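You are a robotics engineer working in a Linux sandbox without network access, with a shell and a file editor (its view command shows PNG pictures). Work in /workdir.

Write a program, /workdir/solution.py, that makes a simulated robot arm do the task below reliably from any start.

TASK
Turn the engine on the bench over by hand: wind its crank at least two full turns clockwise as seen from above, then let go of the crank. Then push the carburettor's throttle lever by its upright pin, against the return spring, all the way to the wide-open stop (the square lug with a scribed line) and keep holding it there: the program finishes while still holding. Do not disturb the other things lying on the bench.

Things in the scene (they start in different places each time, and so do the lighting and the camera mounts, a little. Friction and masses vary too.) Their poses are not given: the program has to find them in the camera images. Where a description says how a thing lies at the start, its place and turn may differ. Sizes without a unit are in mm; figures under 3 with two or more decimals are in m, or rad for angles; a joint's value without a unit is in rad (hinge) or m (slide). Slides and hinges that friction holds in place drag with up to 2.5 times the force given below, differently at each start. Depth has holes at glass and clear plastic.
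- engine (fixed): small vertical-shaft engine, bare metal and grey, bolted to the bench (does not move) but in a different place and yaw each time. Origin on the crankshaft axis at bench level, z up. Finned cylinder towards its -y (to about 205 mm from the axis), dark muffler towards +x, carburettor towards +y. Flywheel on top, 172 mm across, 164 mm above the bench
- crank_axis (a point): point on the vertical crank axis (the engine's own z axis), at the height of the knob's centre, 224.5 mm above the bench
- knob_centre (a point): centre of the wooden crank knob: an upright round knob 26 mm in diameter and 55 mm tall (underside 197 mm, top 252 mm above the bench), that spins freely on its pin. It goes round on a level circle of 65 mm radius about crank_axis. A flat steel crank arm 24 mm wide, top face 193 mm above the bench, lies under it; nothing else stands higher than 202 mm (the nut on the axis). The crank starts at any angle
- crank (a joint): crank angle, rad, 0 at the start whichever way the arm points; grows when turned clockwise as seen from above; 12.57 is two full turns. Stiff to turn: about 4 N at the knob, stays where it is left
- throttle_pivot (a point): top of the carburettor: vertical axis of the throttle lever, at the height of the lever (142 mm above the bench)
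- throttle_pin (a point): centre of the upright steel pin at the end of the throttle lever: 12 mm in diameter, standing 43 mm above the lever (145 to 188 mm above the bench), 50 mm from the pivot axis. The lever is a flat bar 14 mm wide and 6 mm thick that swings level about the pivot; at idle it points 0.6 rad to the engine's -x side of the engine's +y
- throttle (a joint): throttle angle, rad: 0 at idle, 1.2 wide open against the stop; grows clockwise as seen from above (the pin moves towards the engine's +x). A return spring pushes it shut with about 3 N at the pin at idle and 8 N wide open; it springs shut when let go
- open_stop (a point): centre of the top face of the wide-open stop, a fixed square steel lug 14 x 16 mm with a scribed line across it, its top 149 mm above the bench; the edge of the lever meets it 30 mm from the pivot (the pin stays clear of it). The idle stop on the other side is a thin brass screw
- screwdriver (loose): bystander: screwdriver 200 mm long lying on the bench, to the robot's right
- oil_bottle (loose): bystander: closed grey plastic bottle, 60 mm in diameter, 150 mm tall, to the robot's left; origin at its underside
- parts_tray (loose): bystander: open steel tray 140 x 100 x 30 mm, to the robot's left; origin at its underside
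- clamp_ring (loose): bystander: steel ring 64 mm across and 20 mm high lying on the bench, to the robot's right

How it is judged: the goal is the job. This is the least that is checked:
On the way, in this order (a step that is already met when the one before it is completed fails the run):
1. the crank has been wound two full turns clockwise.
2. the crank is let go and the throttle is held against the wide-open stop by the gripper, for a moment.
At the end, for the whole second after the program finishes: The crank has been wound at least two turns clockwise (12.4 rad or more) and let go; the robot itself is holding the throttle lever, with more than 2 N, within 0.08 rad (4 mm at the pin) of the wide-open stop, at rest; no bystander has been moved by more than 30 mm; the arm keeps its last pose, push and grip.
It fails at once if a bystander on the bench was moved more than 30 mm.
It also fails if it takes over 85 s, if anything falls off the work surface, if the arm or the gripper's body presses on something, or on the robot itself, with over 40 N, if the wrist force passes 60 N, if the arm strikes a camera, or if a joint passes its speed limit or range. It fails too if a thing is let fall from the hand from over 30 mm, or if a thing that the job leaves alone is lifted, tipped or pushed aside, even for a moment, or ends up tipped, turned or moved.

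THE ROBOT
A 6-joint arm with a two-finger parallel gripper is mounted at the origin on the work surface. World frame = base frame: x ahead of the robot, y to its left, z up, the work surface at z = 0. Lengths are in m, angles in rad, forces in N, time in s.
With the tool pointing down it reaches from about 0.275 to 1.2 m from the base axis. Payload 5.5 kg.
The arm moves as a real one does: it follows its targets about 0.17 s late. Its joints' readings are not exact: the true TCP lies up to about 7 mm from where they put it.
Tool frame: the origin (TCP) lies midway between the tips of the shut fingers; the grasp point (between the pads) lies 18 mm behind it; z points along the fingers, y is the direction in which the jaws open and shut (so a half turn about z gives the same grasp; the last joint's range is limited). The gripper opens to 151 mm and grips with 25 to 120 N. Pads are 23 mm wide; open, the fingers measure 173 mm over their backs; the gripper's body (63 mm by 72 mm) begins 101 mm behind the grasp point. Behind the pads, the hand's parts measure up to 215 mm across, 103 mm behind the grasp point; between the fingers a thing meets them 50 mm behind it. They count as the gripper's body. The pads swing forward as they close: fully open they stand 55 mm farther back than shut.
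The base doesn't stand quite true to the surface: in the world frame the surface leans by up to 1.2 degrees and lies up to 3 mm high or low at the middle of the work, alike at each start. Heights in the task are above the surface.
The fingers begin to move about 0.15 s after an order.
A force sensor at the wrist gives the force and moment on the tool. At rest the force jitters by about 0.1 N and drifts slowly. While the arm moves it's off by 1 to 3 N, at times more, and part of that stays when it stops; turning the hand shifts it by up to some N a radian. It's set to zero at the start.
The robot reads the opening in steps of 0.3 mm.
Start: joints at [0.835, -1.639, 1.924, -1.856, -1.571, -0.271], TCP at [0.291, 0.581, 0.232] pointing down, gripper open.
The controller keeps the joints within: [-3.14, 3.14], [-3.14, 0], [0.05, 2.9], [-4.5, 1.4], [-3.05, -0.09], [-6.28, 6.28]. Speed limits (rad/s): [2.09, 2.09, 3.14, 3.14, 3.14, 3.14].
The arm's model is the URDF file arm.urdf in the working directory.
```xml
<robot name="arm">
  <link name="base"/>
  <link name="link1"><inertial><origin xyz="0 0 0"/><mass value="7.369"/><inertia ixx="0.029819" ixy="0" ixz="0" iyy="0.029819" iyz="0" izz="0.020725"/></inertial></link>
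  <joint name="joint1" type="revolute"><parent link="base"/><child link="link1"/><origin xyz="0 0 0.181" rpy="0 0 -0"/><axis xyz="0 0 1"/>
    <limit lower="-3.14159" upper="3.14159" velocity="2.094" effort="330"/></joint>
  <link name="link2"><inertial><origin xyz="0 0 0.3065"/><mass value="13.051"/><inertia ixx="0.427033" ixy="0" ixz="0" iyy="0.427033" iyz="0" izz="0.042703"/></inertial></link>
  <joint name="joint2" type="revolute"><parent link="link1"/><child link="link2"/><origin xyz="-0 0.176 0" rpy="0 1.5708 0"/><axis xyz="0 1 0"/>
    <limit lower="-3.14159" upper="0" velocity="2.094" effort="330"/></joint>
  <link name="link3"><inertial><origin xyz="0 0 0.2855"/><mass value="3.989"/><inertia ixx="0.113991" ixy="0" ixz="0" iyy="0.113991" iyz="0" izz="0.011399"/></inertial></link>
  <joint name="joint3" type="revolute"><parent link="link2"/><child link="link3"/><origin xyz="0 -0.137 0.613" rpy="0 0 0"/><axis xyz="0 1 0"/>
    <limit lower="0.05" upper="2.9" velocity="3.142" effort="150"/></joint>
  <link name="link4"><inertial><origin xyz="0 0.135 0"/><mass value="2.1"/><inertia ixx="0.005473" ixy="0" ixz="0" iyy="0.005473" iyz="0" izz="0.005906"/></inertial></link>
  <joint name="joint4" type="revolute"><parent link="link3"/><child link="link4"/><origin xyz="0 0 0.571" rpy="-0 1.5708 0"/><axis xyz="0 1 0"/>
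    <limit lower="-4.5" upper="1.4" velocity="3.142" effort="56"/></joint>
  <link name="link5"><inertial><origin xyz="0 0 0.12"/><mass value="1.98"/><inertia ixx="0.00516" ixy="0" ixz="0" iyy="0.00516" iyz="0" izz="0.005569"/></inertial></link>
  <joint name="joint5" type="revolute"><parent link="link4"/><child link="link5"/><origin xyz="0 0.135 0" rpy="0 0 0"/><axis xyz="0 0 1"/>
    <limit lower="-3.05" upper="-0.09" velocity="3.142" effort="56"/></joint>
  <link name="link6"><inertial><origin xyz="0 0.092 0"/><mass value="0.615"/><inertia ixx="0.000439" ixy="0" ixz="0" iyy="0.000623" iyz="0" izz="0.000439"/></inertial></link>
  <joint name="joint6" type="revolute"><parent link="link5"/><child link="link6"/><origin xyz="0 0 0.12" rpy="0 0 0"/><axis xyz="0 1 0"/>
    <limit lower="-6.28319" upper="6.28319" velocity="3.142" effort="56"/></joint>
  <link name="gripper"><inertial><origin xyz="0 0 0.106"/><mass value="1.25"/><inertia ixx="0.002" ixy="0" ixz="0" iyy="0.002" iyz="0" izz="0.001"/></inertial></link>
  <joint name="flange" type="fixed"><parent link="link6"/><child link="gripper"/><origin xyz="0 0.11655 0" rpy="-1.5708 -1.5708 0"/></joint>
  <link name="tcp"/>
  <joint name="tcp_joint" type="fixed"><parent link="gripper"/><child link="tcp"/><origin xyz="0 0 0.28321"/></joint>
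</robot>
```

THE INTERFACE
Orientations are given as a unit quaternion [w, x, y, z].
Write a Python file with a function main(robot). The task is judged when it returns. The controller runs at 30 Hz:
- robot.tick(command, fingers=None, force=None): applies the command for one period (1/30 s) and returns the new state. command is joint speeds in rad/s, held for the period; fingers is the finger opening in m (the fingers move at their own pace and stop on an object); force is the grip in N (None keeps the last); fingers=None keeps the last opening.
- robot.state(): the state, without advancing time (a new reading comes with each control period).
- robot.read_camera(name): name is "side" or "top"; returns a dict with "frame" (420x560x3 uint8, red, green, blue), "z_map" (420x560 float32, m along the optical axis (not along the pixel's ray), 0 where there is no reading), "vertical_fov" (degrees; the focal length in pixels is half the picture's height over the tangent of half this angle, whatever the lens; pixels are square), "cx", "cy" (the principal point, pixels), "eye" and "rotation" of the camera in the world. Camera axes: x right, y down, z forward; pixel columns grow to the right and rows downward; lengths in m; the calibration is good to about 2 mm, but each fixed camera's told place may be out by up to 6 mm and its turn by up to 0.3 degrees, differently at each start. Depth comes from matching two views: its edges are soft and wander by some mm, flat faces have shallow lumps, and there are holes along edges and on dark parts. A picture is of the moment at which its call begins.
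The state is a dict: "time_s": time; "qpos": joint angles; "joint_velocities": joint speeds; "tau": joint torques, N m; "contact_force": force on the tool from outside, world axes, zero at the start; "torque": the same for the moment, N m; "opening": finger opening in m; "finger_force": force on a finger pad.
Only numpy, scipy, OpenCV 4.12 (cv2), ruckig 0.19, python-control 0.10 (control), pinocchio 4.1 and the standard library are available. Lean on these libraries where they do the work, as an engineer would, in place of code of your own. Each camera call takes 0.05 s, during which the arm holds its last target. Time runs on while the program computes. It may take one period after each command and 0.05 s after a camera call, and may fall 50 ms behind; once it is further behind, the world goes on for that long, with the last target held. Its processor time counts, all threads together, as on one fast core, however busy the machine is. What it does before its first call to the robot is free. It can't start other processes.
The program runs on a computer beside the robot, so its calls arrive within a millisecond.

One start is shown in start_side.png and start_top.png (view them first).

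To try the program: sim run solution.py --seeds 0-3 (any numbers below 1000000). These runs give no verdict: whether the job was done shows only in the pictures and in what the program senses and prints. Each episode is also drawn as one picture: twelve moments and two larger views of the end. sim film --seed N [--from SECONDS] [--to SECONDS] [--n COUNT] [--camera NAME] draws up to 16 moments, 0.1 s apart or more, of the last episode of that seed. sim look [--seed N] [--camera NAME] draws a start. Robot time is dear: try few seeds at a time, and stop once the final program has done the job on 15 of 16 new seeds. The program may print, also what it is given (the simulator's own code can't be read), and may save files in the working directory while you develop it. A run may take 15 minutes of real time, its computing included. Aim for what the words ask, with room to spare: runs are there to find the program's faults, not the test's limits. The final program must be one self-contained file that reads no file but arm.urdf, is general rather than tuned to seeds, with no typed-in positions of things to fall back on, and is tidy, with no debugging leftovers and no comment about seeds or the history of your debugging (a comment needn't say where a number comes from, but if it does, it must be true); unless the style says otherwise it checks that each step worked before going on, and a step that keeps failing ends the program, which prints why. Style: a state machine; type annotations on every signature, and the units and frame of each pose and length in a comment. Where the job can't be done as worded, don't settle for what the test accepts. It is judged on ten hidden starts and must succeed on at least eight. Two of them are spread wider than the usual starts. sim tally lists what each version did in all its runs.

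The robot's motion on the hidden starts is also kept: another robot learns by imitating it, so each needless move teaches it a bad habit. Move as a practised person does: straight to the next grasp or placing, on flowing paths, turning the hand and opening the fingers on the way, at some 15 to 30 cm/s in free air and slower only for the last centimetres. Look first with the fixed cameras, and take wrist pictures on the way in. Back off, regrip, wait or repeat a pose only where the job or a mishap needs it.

View /workdir/start_side.png

View /workdir/start_top.png

```bash
cd /workdir; ls -la; sim --help; sim run --help; sim look --help; nproc; python3 -c "import matplotlib; print(1)"
```

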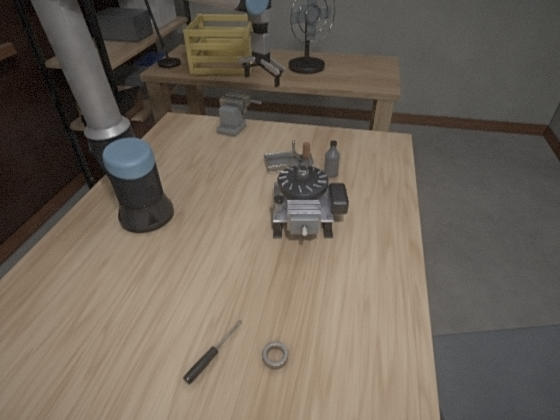

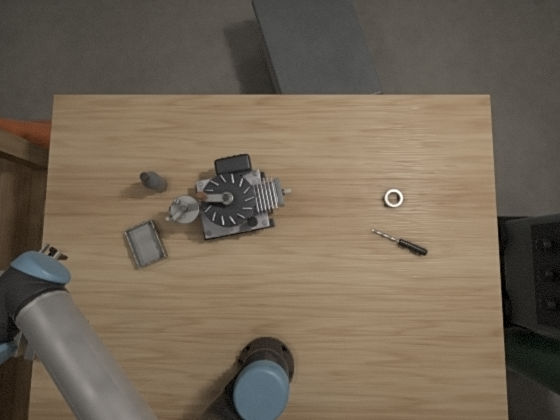

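```text
total 600
drwxr-xr-x  3 agent agent   4096 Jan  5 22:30 .
drwxr-xr-x 23 root  root    4096 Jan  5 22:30 ..
-rw-r--r--  1 agent agent   2863 Jan  1  1970 arm.urdf
drwxr-xr-x  2 agent agent   4096 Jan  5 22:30 pics
-rw-r--r--  1 agent agent 306972 Jan  1  1970 start_side.png
-rw-r--r--  1 agent agent 289240 Jan  1  1970 start_top.png
usage: sim [-h] {run,look,film,tally} ...

positional arguments:
  {run,look,film,tally}

options:
  -h, --help            show this help message and exit
usage: sim run [-h] [--seeds SEEDS] [--film] program

positional arguments:
  program

options:
  -h, --help     show this help message and exit
  --seeds SEEDS
  --film
usage: sim look [-h] [--seed SEED] [--camera CAMERA]

options:
  -h, --help       show this help message and exit
  --seed SEED
  --camera CAMERA
4
1
```

```bash
cd /workdir; mkdir -p data; cat > cap.py <<'E'
import pickle, numpy as np, os
def main(robot):
    d={'state':robot.state()}
    for n in ('top','side'):
        d[n]=[robot.read_camera(n) for _ in range(4)]
    k=len(os.listdir('data'))
    name='data/c_%08d.pkl'%int(abs(d['top'][0]['eye'][0])*1e8)
    pickle.dump(d,open(name,'wb'))
    print(name)
    for n in ('top','side'):
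        print({k:v for k,v in d[n][0].items() if k not in('frame','z_map')})
    print(d['state'])
E
sim run cap.py --seeds 0-5; ls data pics
```

```text
seed 0: ran (1.7 s)
  peaks (forces smoothed over 0.04 s; joint_speed as a share of its limit): {'wrist_N': 0.03, 'joint_speed': 0.0}
  printed:
    data/c_39055470.pkl
    {'vertical_fov': 58.75255422475821, 'cx': 279.39678875562635, 'cy': 212.34590614751266, 'eye': array([ 0.3905547 , -0.05738097,  1.28399447]), 'rotation': array([ 0.03752453, -0.70353986,  0.70835182, -0.04314247])}
    {'vertical_fov': 57.53635233650239, 'cx': 282.59341829355077, 'cy': 206.99152511484016, 'eye': array([ 0.70412138, -0.93438733,  0.85894867]), 'rotation': array([-0.43131268,  0.89671212,  0.08717107, -0.04772795])}
    {'time_s': 0.0, 'qpos': array([ 0.83499896, -1.63870034,  1.92420219, -1.85629958, -1.57079814,
           -0.27100291]), 'joint_velocities': array([ 5.05408341e-04, -3.15512760e-04, -1.46431031e-03, -6.26319994e-04,
           -1.08798072e-03, -9.66499638e-05]), 'tau': array([-8.81137963e-01, -3.94448081e+01, -4.73095653e+01, -4.58330953e+00,
           -1.82744369e-02,  1.49960705e-02]), 'contact_force': array([0., 0., 0.]), 'torque': array([-4.26050118e-05, -5.99466128e-04,  3.62623295e-04]), 'finger_force': 0.0, 'opening': 0.15092}
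seed 1: ran (1.7 s)
  peaks (forces smoothed over 0.04 s; joint_speed as a share of its limit): {'wrist_N': 0.03, 'joint_speed': 0.0}
  printed:
    data/c_37341585.pkl
    {'vertical_fov': 58.75255422475821, 'cx': 279.39678875562635, 'cy': 212.34590614751266, 'eye': array([ 0.37341585, -0.04669158,  1.30529552]), 'rotation': array([ 0.04229848, -0.69871643,  0.7127416 , -0.04478402])}
    {'vertical_fov': 57.53635233650239, 'cx': 282.59341829355077, 'cy': 206.99152511484016, 'eye': array([ 0.70393739, -0.91997909,  0.87329311]), 'rotation': array([-0.42455401,  0.90089665,  0.07095622, -0.05571659])}
    {'time_s': 0.0, 'qpos': array([ 0.83500032, -1.6386991 ,  1.9242003 , -1.85630093, -1.57079776,
           -0.27099932]), 'joint_velocities': array([-0.0004415 ,  0.00035199, -0.00126235, -0.00011342,  0.00154697,
            0.00109813]), 'tau': array([-8.73026240e-01, -3.94938596e+01, -4.72910516e+01, -4.57775438e+00,
            2.30610959e-02,  3.48675722e-02]), 'contact_force': array([0., 0., 0.]), 'torque': array([0.00694815, 0.00463184, 0.00261814]), 'finger_force': 0.0, 'opening': 0.15092}
seed 2: ran (1.7 s)
  peaks (forces smoothed over 0.04 s; joint_speed as a share of its limit): {'wrist_N': 0.03, 'joint_speed': 0.0}
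  printed:
    data/c_38493475.pkl
    {'vertical_fov': 58.75255422475821, 'cx': 279.39678875562635, 'cy': 212.34590614751266, 'eye': array([ 0.38493476, -0.02970779,  1.3103124 ]), 'rotation': array([-0.03083101,  0.71172529, -0.69978941,  0.05283316])}
    {'vertical_fov': 57.53635233650239, 'cx': 282.59341829355077, 'cy': 206.99152511484016, 'eye': array([ 0.70058834, -0.91592772,  0.89508907]), 'rotation': array([-0.41293142,  0.90574561,  0.08556516, -0.04232185])}
    {'time_s': 0.0, 'qpos': array([ 0.83500215, -1.63869905,  1.92420117, -1.85629971, -1.57079924,
           -0.27099823]), 'joint_velocities': array([-0.00061226, -0.00050294,  0.00077772,  0.00043762,  0.00088348,
           -0.00110351]), 'tau': array([-8.81003584e-01, -3.95268326e+01, -4.73110272e+01, -4.58405524e+00,
           -1.48802351e-02, -2.69116629e-02]), 'contact_force': array([0., 0., 0.]), 'torque': array([-0.00010666,  0.00100941,  0.00076119]), 'finger_force': 0.0, 'opening': 0.15092}
seed 3: ran (1.7 s)
  peaks (forces smoothed over 0.04 s; joint_speed as a share of its limit): {'wrist_N': 0.03, 'joint_speed': 0.0}
  printed:
    data/c_39797910.pkl
    {'vertical_fov': 58.75255422475821, 'cx': 279.39678875562635, 'cy': 212.34590614751266, 'eye': array([ 0.3979791 , -0.04650139,  1.31108938]), 'rotation': array([-0.03247242,  0.7145311 , -0.69820922,  0.02991223])}
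    {'vertical_fov': 57.53635233650239, 'cx': 282.59341829355077, 'cy': 206.99152511484016, 'eye': array([ 0.68368181, -0.91052853,  0.85986708]), 'rotation': array([-0.426374  ,  0.8992419 ,  0.08593033, -0.04674602])}
    {'time_s': 0.0, 'qpos': array([ 0.83500083, -1.63869929,  1.92419981, -1.85629986, -1.57079593,
           -0.27100004]), 'joint_velocities': array([-8.37762929e-04,  7.94773004e-04,  5.68045598e-05,  7.10198796e-04,
           -2.16733806e-04, -7.81947898e-04]), 'tau': array([-9.12311532e-01, -3.95822305e+01, -4.73194543e+01, -4.54208889e+00,
            2.77146463e-03, -5.33083221e-03]), 'contact_force': array([0., 0., 0.]), 'torque': array([-0.0054699 ,  0.00085674,  0.00416984]), 'finger_force': 0.0, 'opening': 0.15092}
seed 4: ran (1.7 s)
  peaks (forces smoothed over 0.04 s; joint_speed as a share of its limit): {'wrist_N': 0.03, 'joint_speed': 0.0}
  printed:
    data/c_37453113.pkl
    {'vertical_fov': 58.75255422475821, 'cx': 279.39678875562635, 'cy': 212.34590614751266, 'eye': array([ 0.37453114, -0.05977564,  1.30873779]), 'rotation': array([-0.04774336,  0.7096389 , -0.70174944,  0.04099915])}
    {'vertical_fov': 57.53635233650239, 'cx': 282.59341829355077, 'cy': 206.99152511484016, 'eye': array([ 0.71982163, -0.94704233,  0.88771223]), 'rotation': array([-0.42779621,  0.89588484,  0.10436716, -0.05906144])}
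    {'time_s': 0.0, 'qpos': array([ 0.83500064, -1.63869904,  1.92420079, -1.85629877, -1.57079747,
           -0.27100013]), 'joint_velocities': array([-0.00032898,  0.00043486, -0.00048253, -0.00066764, -0.00057823,
            0.00022907]), 'tau': array([-8.87527131e-01, -3.95558560e+01, -4.73196219e+01, -4.56922126e+00,
           -4.83332871e-02, -2.04361805e-02]), 'contact_force': array([0., 0., 0.]), 'torque': array([ 0.00097032, -0.00181481,  0.00849245]), 'finger_force': 0.0, 'opening': 0.15092}
seed 5: ran (1.7 s)
  peaks (forces smoothed over 0.04 s; joint_speed as a share of its limit): {'wrist_N': 0.03, 'joint_speed': 0.0}
  printed:
    data/c_38321214.pkl
    {'vertical_fov': 58.75255422475821, 'cx': 279.39678875562635, 'cy': 212.34590614751266, 'eye': array([ 0.38321214, -0.03489844,  1.29612086]), 'rotation': array([ 0.03043615, -0.70084138,  0.71110811, -0.04711956])}
    {'vertical_fov': 57.53635233650239, 'cx': 282.59341829355077, 'cy': 206.99152511484016, 'eye': array([ 0.68705961, -0.92325919,  0.87904979]), 'rotation': array([-0.42984485,  0.89860018,  0.06964457, -0.05385859])}
    {'time_s': 0.0, 'qpos': array([ 0.83500093, -1.63870048,  1.92420043, -1.85630193, -1.57079722,
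           -0.27100184]), 'joint_velocities': array([ 0.00019276,  0.00155575, -0.00076062, -0.00127858,  0.00047579,
           -0.00011818]), 'tau': array([-8.83827095e-01, -3.96244142e+01, -4.73570887e+01, -4.55198031e+00,
           -5.83729846e-02,  1.74484980e-02]), 'contact_force': array([0., 0., 0.]), 'torque': array([-0.00817305, -0.00287455, -0.00069728]), 'finger_force': 0.0, 'opening': 0.15092}
6 run
data:
c_37341585.pkl
c_37453113.pkl
c_38321214.pkl
c_38493475.pkl
c_39055470.pkl
c_39797910.pkl

pics:
```

```bash
cd /workdir; cat > viz.py <<'E'
import pickle, numpy as np, cv2, glob
import matplotlib; matplotlib.use('Agg'); import matplotlib.pyplot as plt
from scipy.spatial.transform import Rotation as Ro
F=['39055470','37341585','38493475','39797910','37453113','38321214']
def load(i): return pickle.load(open('data/c_%s.pkl'%F[i],'rb'))
def RR(c): return Ro.from_quat(np.roll(c['rotation'],-1)).as_matrix()
def cloud(c,z=None):
    z=c['z_map'] if z is None else z
    f=210/np.tan(np.radians(c['vertical_fov'])/2)
    v,u=np.mgrid[:420,:560]
    P=np.stack([(u-c['cx'])/f*z,(v-c['cy'])/f*z,z],-1)@RR(c).T+c['eye']
    P[z==0]=np.nan
    return P
def proj(c,p):
    f=210/np.tan(np.radians(c['vertical_fov'])/2)
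    q=(p-c['eye'])@RR(c); return np.stack([q[...,0]/q[...,2]*f+c['cx'],q[...,1]/q[...,2]*f+c['cy']],-1)
if __name__=='__main__':
  for grp in (0,1):
    fig,ax=plt.subplots(3,4,figsize=(20,15))
    for r in range(3):
        d=load(grp*3+r)
        P=cloud(d['top'][0]); m=(P[...,2]>.15)&(P[...,2]<.2)&(P[...,0]>.3)&(abs(P[...,1])<.4)
        c0=np.median(P[m],0); print(c0)
        for j,n in enumerate(('top','side')):
            c=d[n][0]; u,v=proj(c,c0).astype(int); s=np.s_[v-70:v+70,u-70:u+70]
            ax[r,2*j].imshow(c['frame'][s],interpolation='lanczos'); ax[r,2*j+1].imshow(cloud(c)[s][...,2],vmin=0.08,vmax=.26,cmap='turbo')
    plt.tight_layout(); plt.savefig('v%d.png'%grp,dpi=90)
E
python3 viz.py
```

View /workdir/v0.png

View /workdir/v1.png

```text
[ 0.6146592  -0.10846863  0.15746762]
[ 0.56942281 -0.04892545  0.15476832]
[ 0.55444067 -0.09783158  0.15615643]
[ 0.47665357 -0.12398556  0.16427169]
[ 0.58750448 -0.00333635  0.15318606]
[ 0.63647009 -0.14613847  0.16123357]
```

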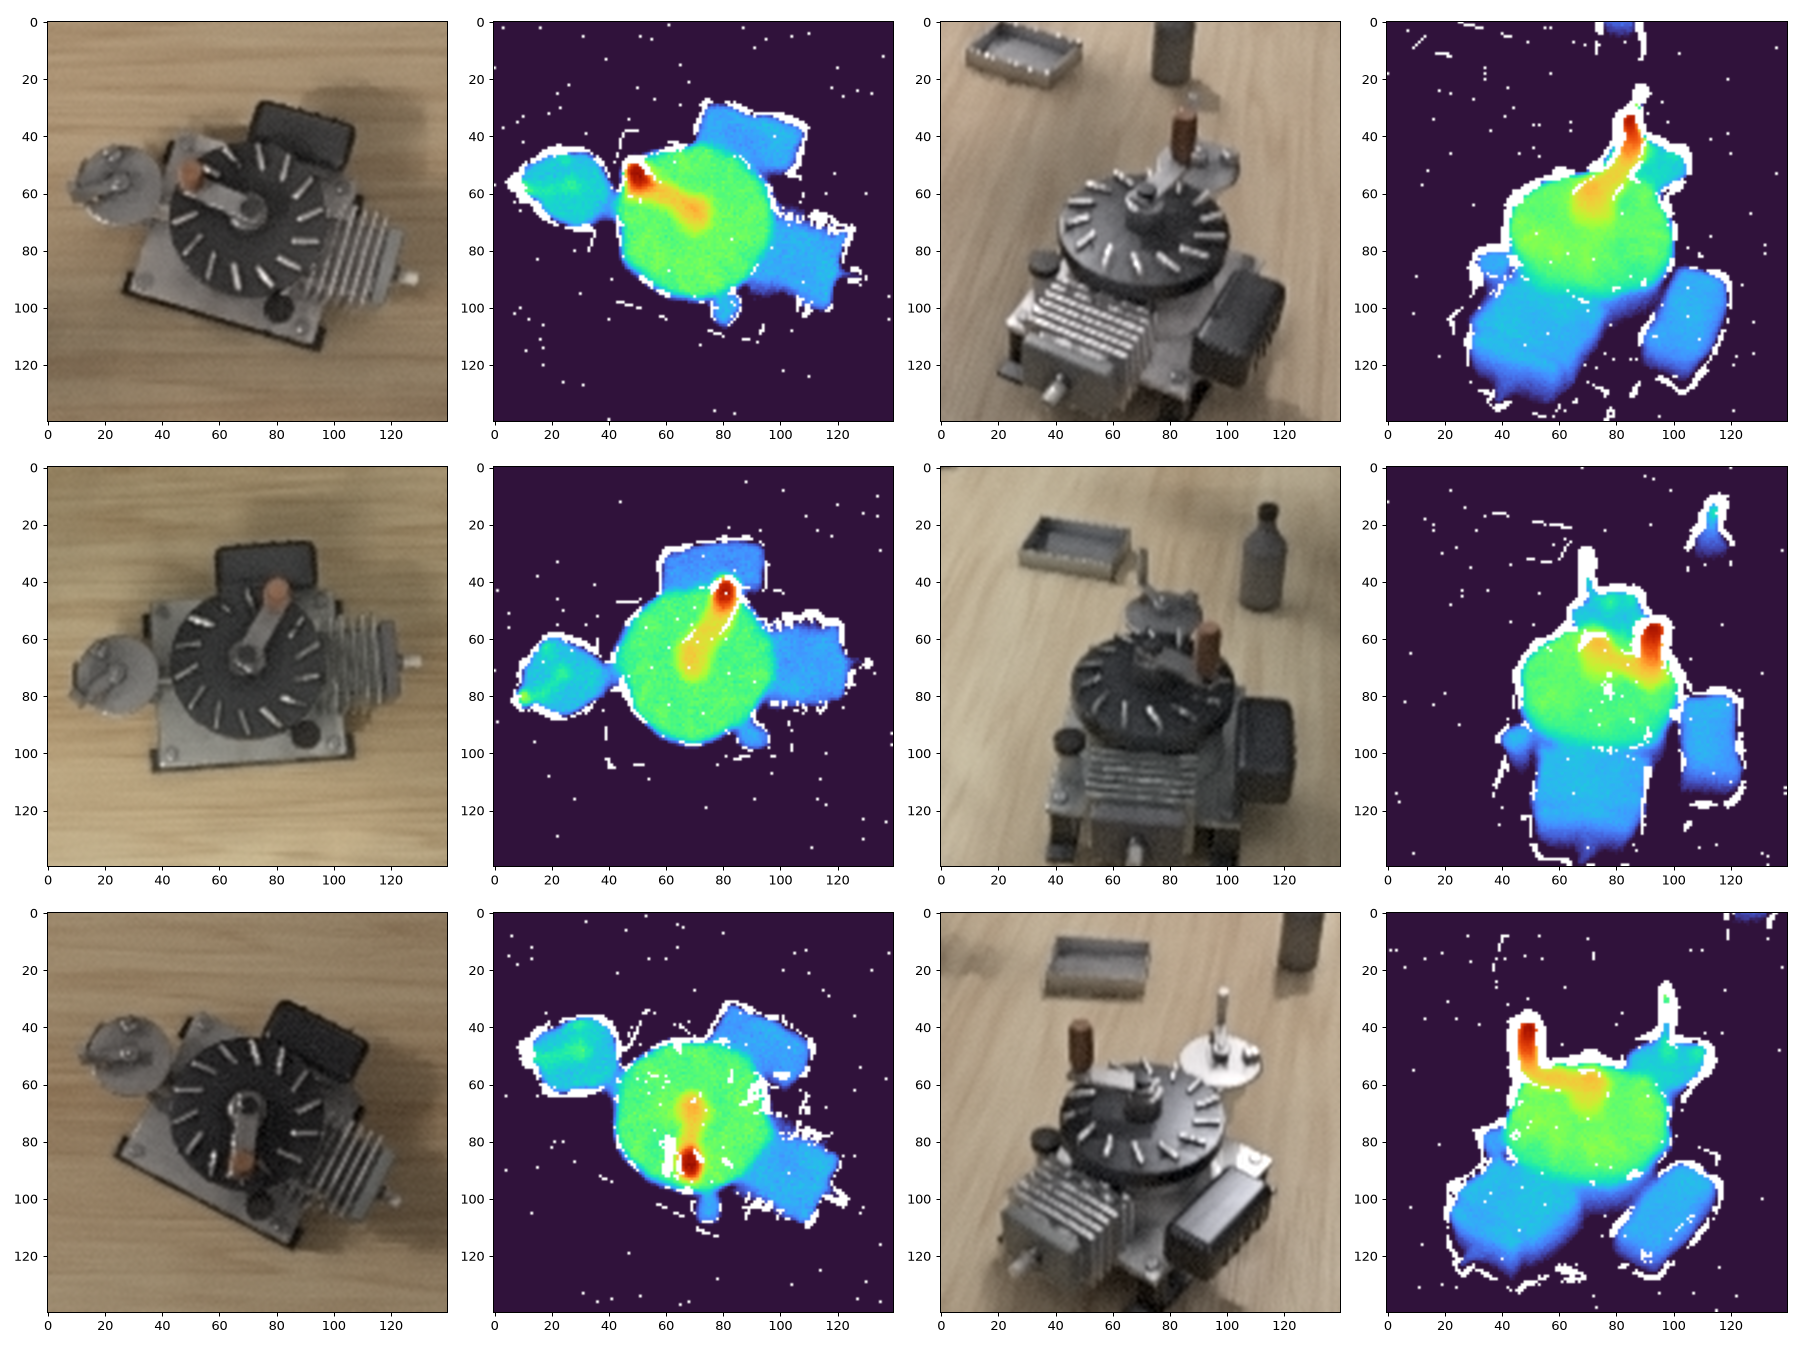

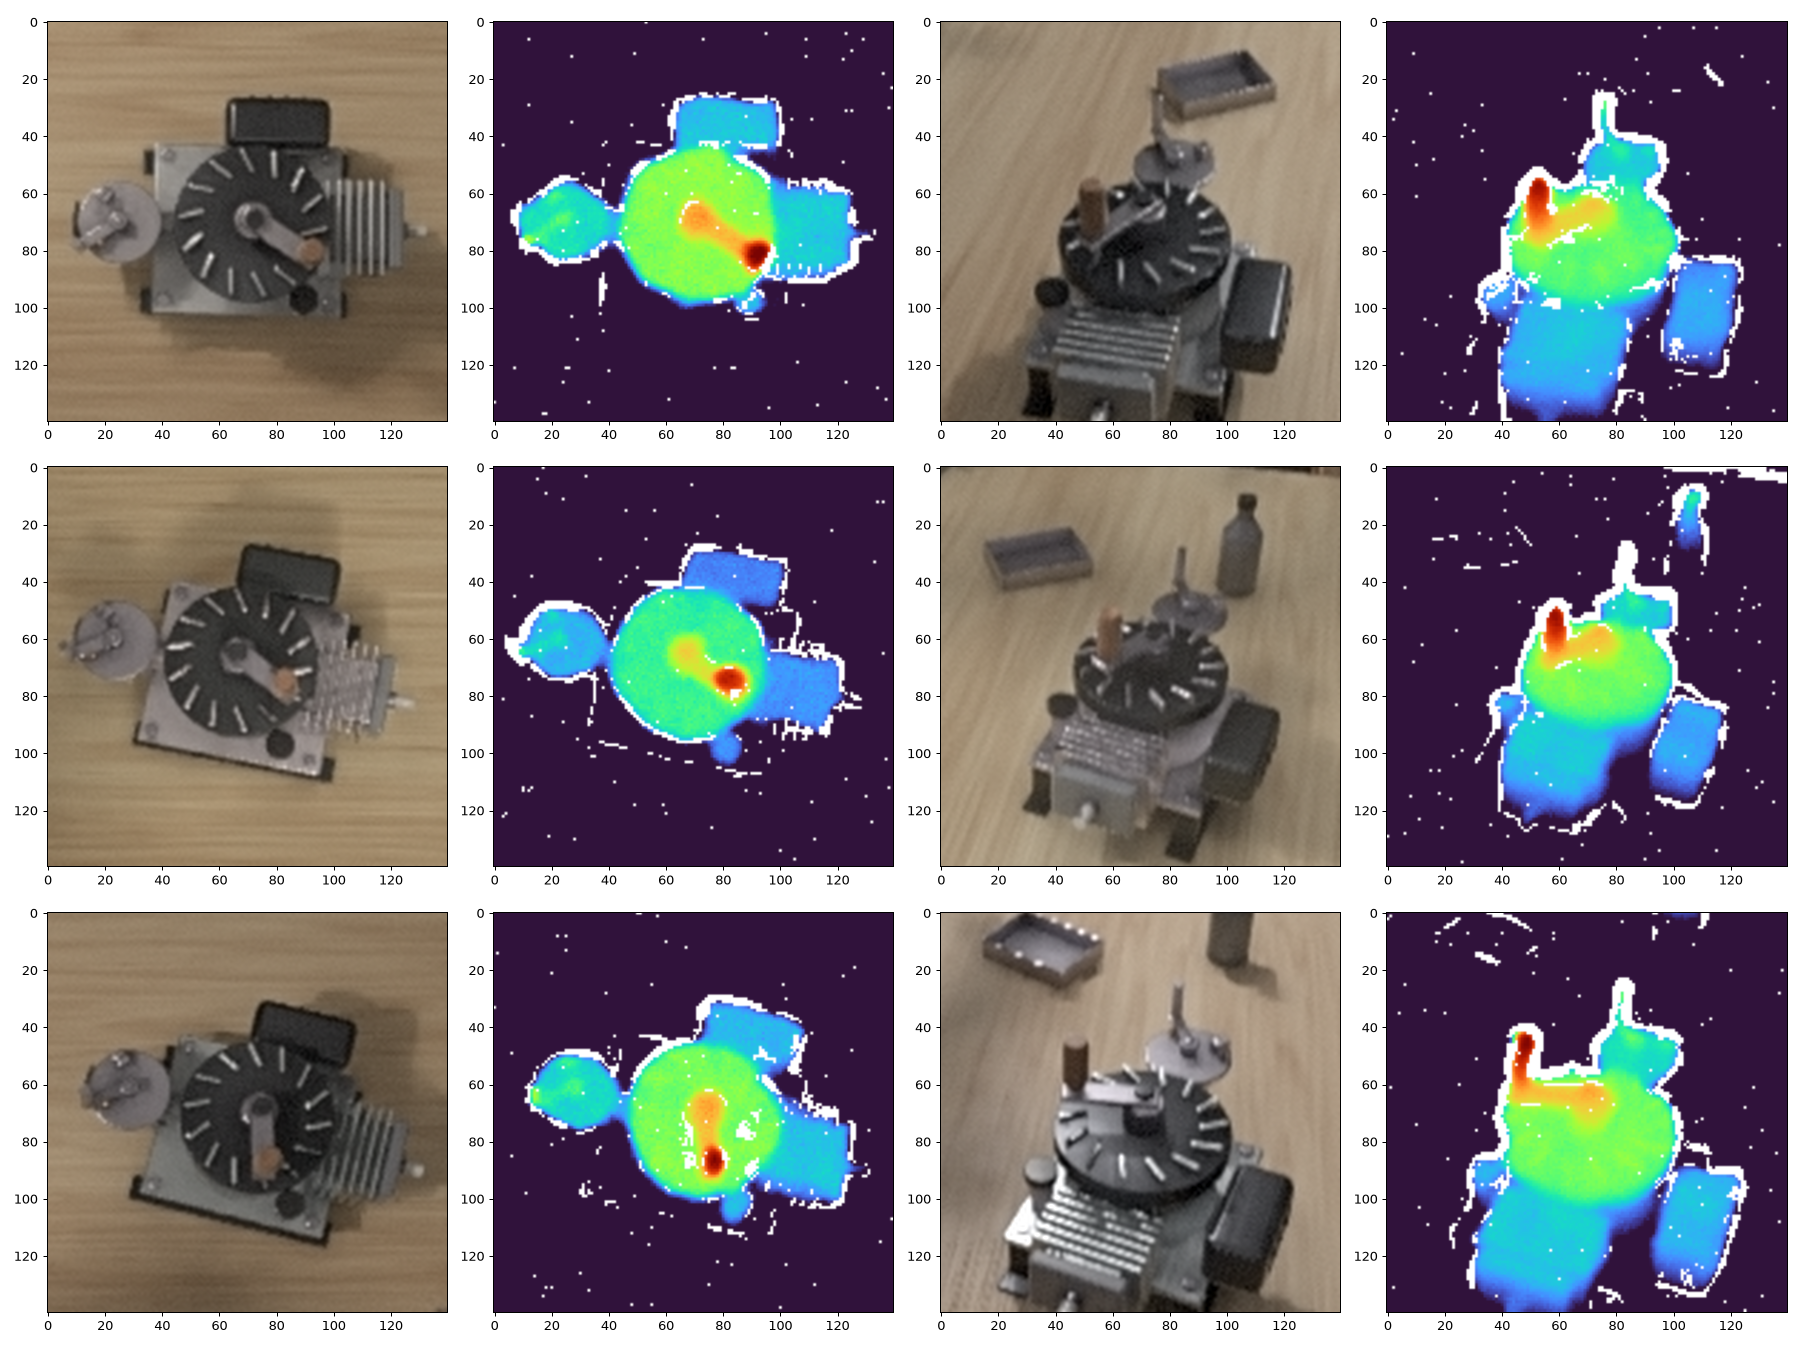

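```bash
cd /workdir; cat > p1.py <<'E'
from viz import *
from scipy import ndimage as ni
from scipy.optimize import least_squares
def plane(P):
    Q=P[::3,::3].reshape(-1,3); Q=Q[np.isfinite(Q[:,2])]; Q=Q[(abs(Q[:,2])<.05)&(np.hypot(Q[:,0]-.55,Q[:,1])<.45)]
    A=np.c_[Q[:,:2],np.ones(len(Q))]; k=np.ones(len(Q),bool)
    for t in (.02,.01,.005,.005):
        c=np.linalg.lstsq(A[k],Q[k,2],rcond=None)[0]; k=abs(A@c-Q[:,2])<t
    return c,np.std((A@c-Q[:,2])[k])
def ortho(c,img,pl,ctr,h,yaw=0,half=.22,res=.001):
    g=np.arange(-half,half,res); X,Y=np.meshgrid(g,g)
    x=ctr[0]+np.cos(yaw)*X-np.sin(yaw)*Y; y=ctr[1]+np.sin(yaw)*X+np.cos(yaw)*Y
    uv=proj(c,np.stack([x,y,pl[0]*x+pl[1]*y+pl[2]+h],-1)).astype(np.float32)
    return cv2.remap(img,uv[...,0],uv[...,1],cv2.INTER_CUBIC if img.ndim==3 else cv2.INTER_NEAREST)
fig,ax=plt.subplots(3,4,figsize=(20,15)); ax=ax.ravel()
for i in range(6):
    d=load(i)
    for n in ('side','top'):
        c=d[n][0]; Z=np.stack([x['z_map'] for x in d[n]]); cnt=(Z>0).sum(0); z=Z.sum(0)/np.maximum(cnt,1)
        P=cloud(c,z); pl,s=plane(P); print(i,n,pl.round(4),round(pl@[.55,0,1],4),round(s,4),'tnoise',np.median(Z.std(0)[cnt==4]).round(4),(Z[0]==0).mean().round(3),(cnt==0).mean().round(3))
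    H=P[...,2]-P[...,:2]@pl[:2]-pl[2]
    m=(H>.155)&(H<.28)&(P[...,0]>.3)&(abs(P[...,1])<.4); c0=np.mean(P[m],0); print('fly h',np.median(H[m]))
    r=np.linalg.norm(P[...,:2]-c0[:2],axis=-1); m2=(H>.125)&(H<.16)&(r>.1)&(r<.2)&(P[...,1]>c0[1]); c1=P[m2].mean(0); dd=c1-c0; print(np.hypot(*dd[:2]),np.median(H[m2]))
    yaw=np.arctan2(dd[1],dd[0])-np.pi/2
    im=np.mean([x['frame'] for x in d['top']],0).astype(np.uint8)
    ax[2*i].imshow(np.clip(ortho(c,im,pl,c1,.138,yaw,.08,.0005)*1.6,0,255).astype(np.uint8),origin='lower',extent=[-80,80,-80,80])
    ax[2*i+1].imshow(ortho(c,H.astype(np.float32),pl,c0,.138,yaw),origin='lower',extent=[-220,220,-220,220],vmin=.09,vmax=.2,cmap='turbo')
plt.tight_layout(); plt.savefig('v0.png',dpi=90)
E
python3 p1.py
```

View /workdir/v0.png

```text
0 side [-0.0231 -0.0023  0.0142] 0.0015 0.0019 tnoise 0.003 0.087 0.042
0 top [-0.0174 -0.0038  0.0112] 0.0016 0.0021 tnoise 0.0027 0.042 0.016
fly h 0.15734167143739625
0.142222654305469 0.1328727160112083
1 side [-0.0193 -0.0041  0.0102] -0.0004 0.002 tnoise 0.0031 0.084 0.042
1 top [-0.0185  0.0003  0.0077] -0.0025 0.002 tnoise 0.0028 0.041 0.017
fly h 0.15783305902345793
0.1524185976282759 0.13365816704328104
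2 side [-0.0133 -0.0038  0.0085] 0.0012 0.002 tnoise 0.0029 0.087 0.038
2 top [-0.0142 -0.0051  0.0071] -0.0008 0.0021 tnoise 0.0027 0.047 0.018
fly h 0.1579522752292572
0.1468993343515865 0.1337434826586945
3 side [-0.0172 -0.0098  0.0073] -0.0022 0.002 tnoise 0.0031 0.077 0.038
3 top [-0.0182 -0.0082  0.016 ] 0.006 0.0021 tnoise 0.0027 0.043 0.018
fly h 0.15849972069377025
0.15257155112161402 0.13223505381631617
4 side [-0.0193 -0.0013  0.0148] 0.0041 0.002 tnoise 0.0032 0.078 0.041
4 top [-0.0193 -0.0053  0.0044] -0.0062 0.0021 tnoise 0.0028 0.042 0.018
fly h 0.15756525567195376
0.150564897399006 0.1330782244500778
5 side [-0.0165 -0.0014  0.016 ] 0.0069 0.002 tnoise 0.0031 0.085 0.042
5 top [-0.0181 -0.0043  0.0174] 0.0074 0.002 tnoise 0.0027 0.045 0.017
fly h 0.1579436635772449
0.14346202489271057 0.1307464461679782
```

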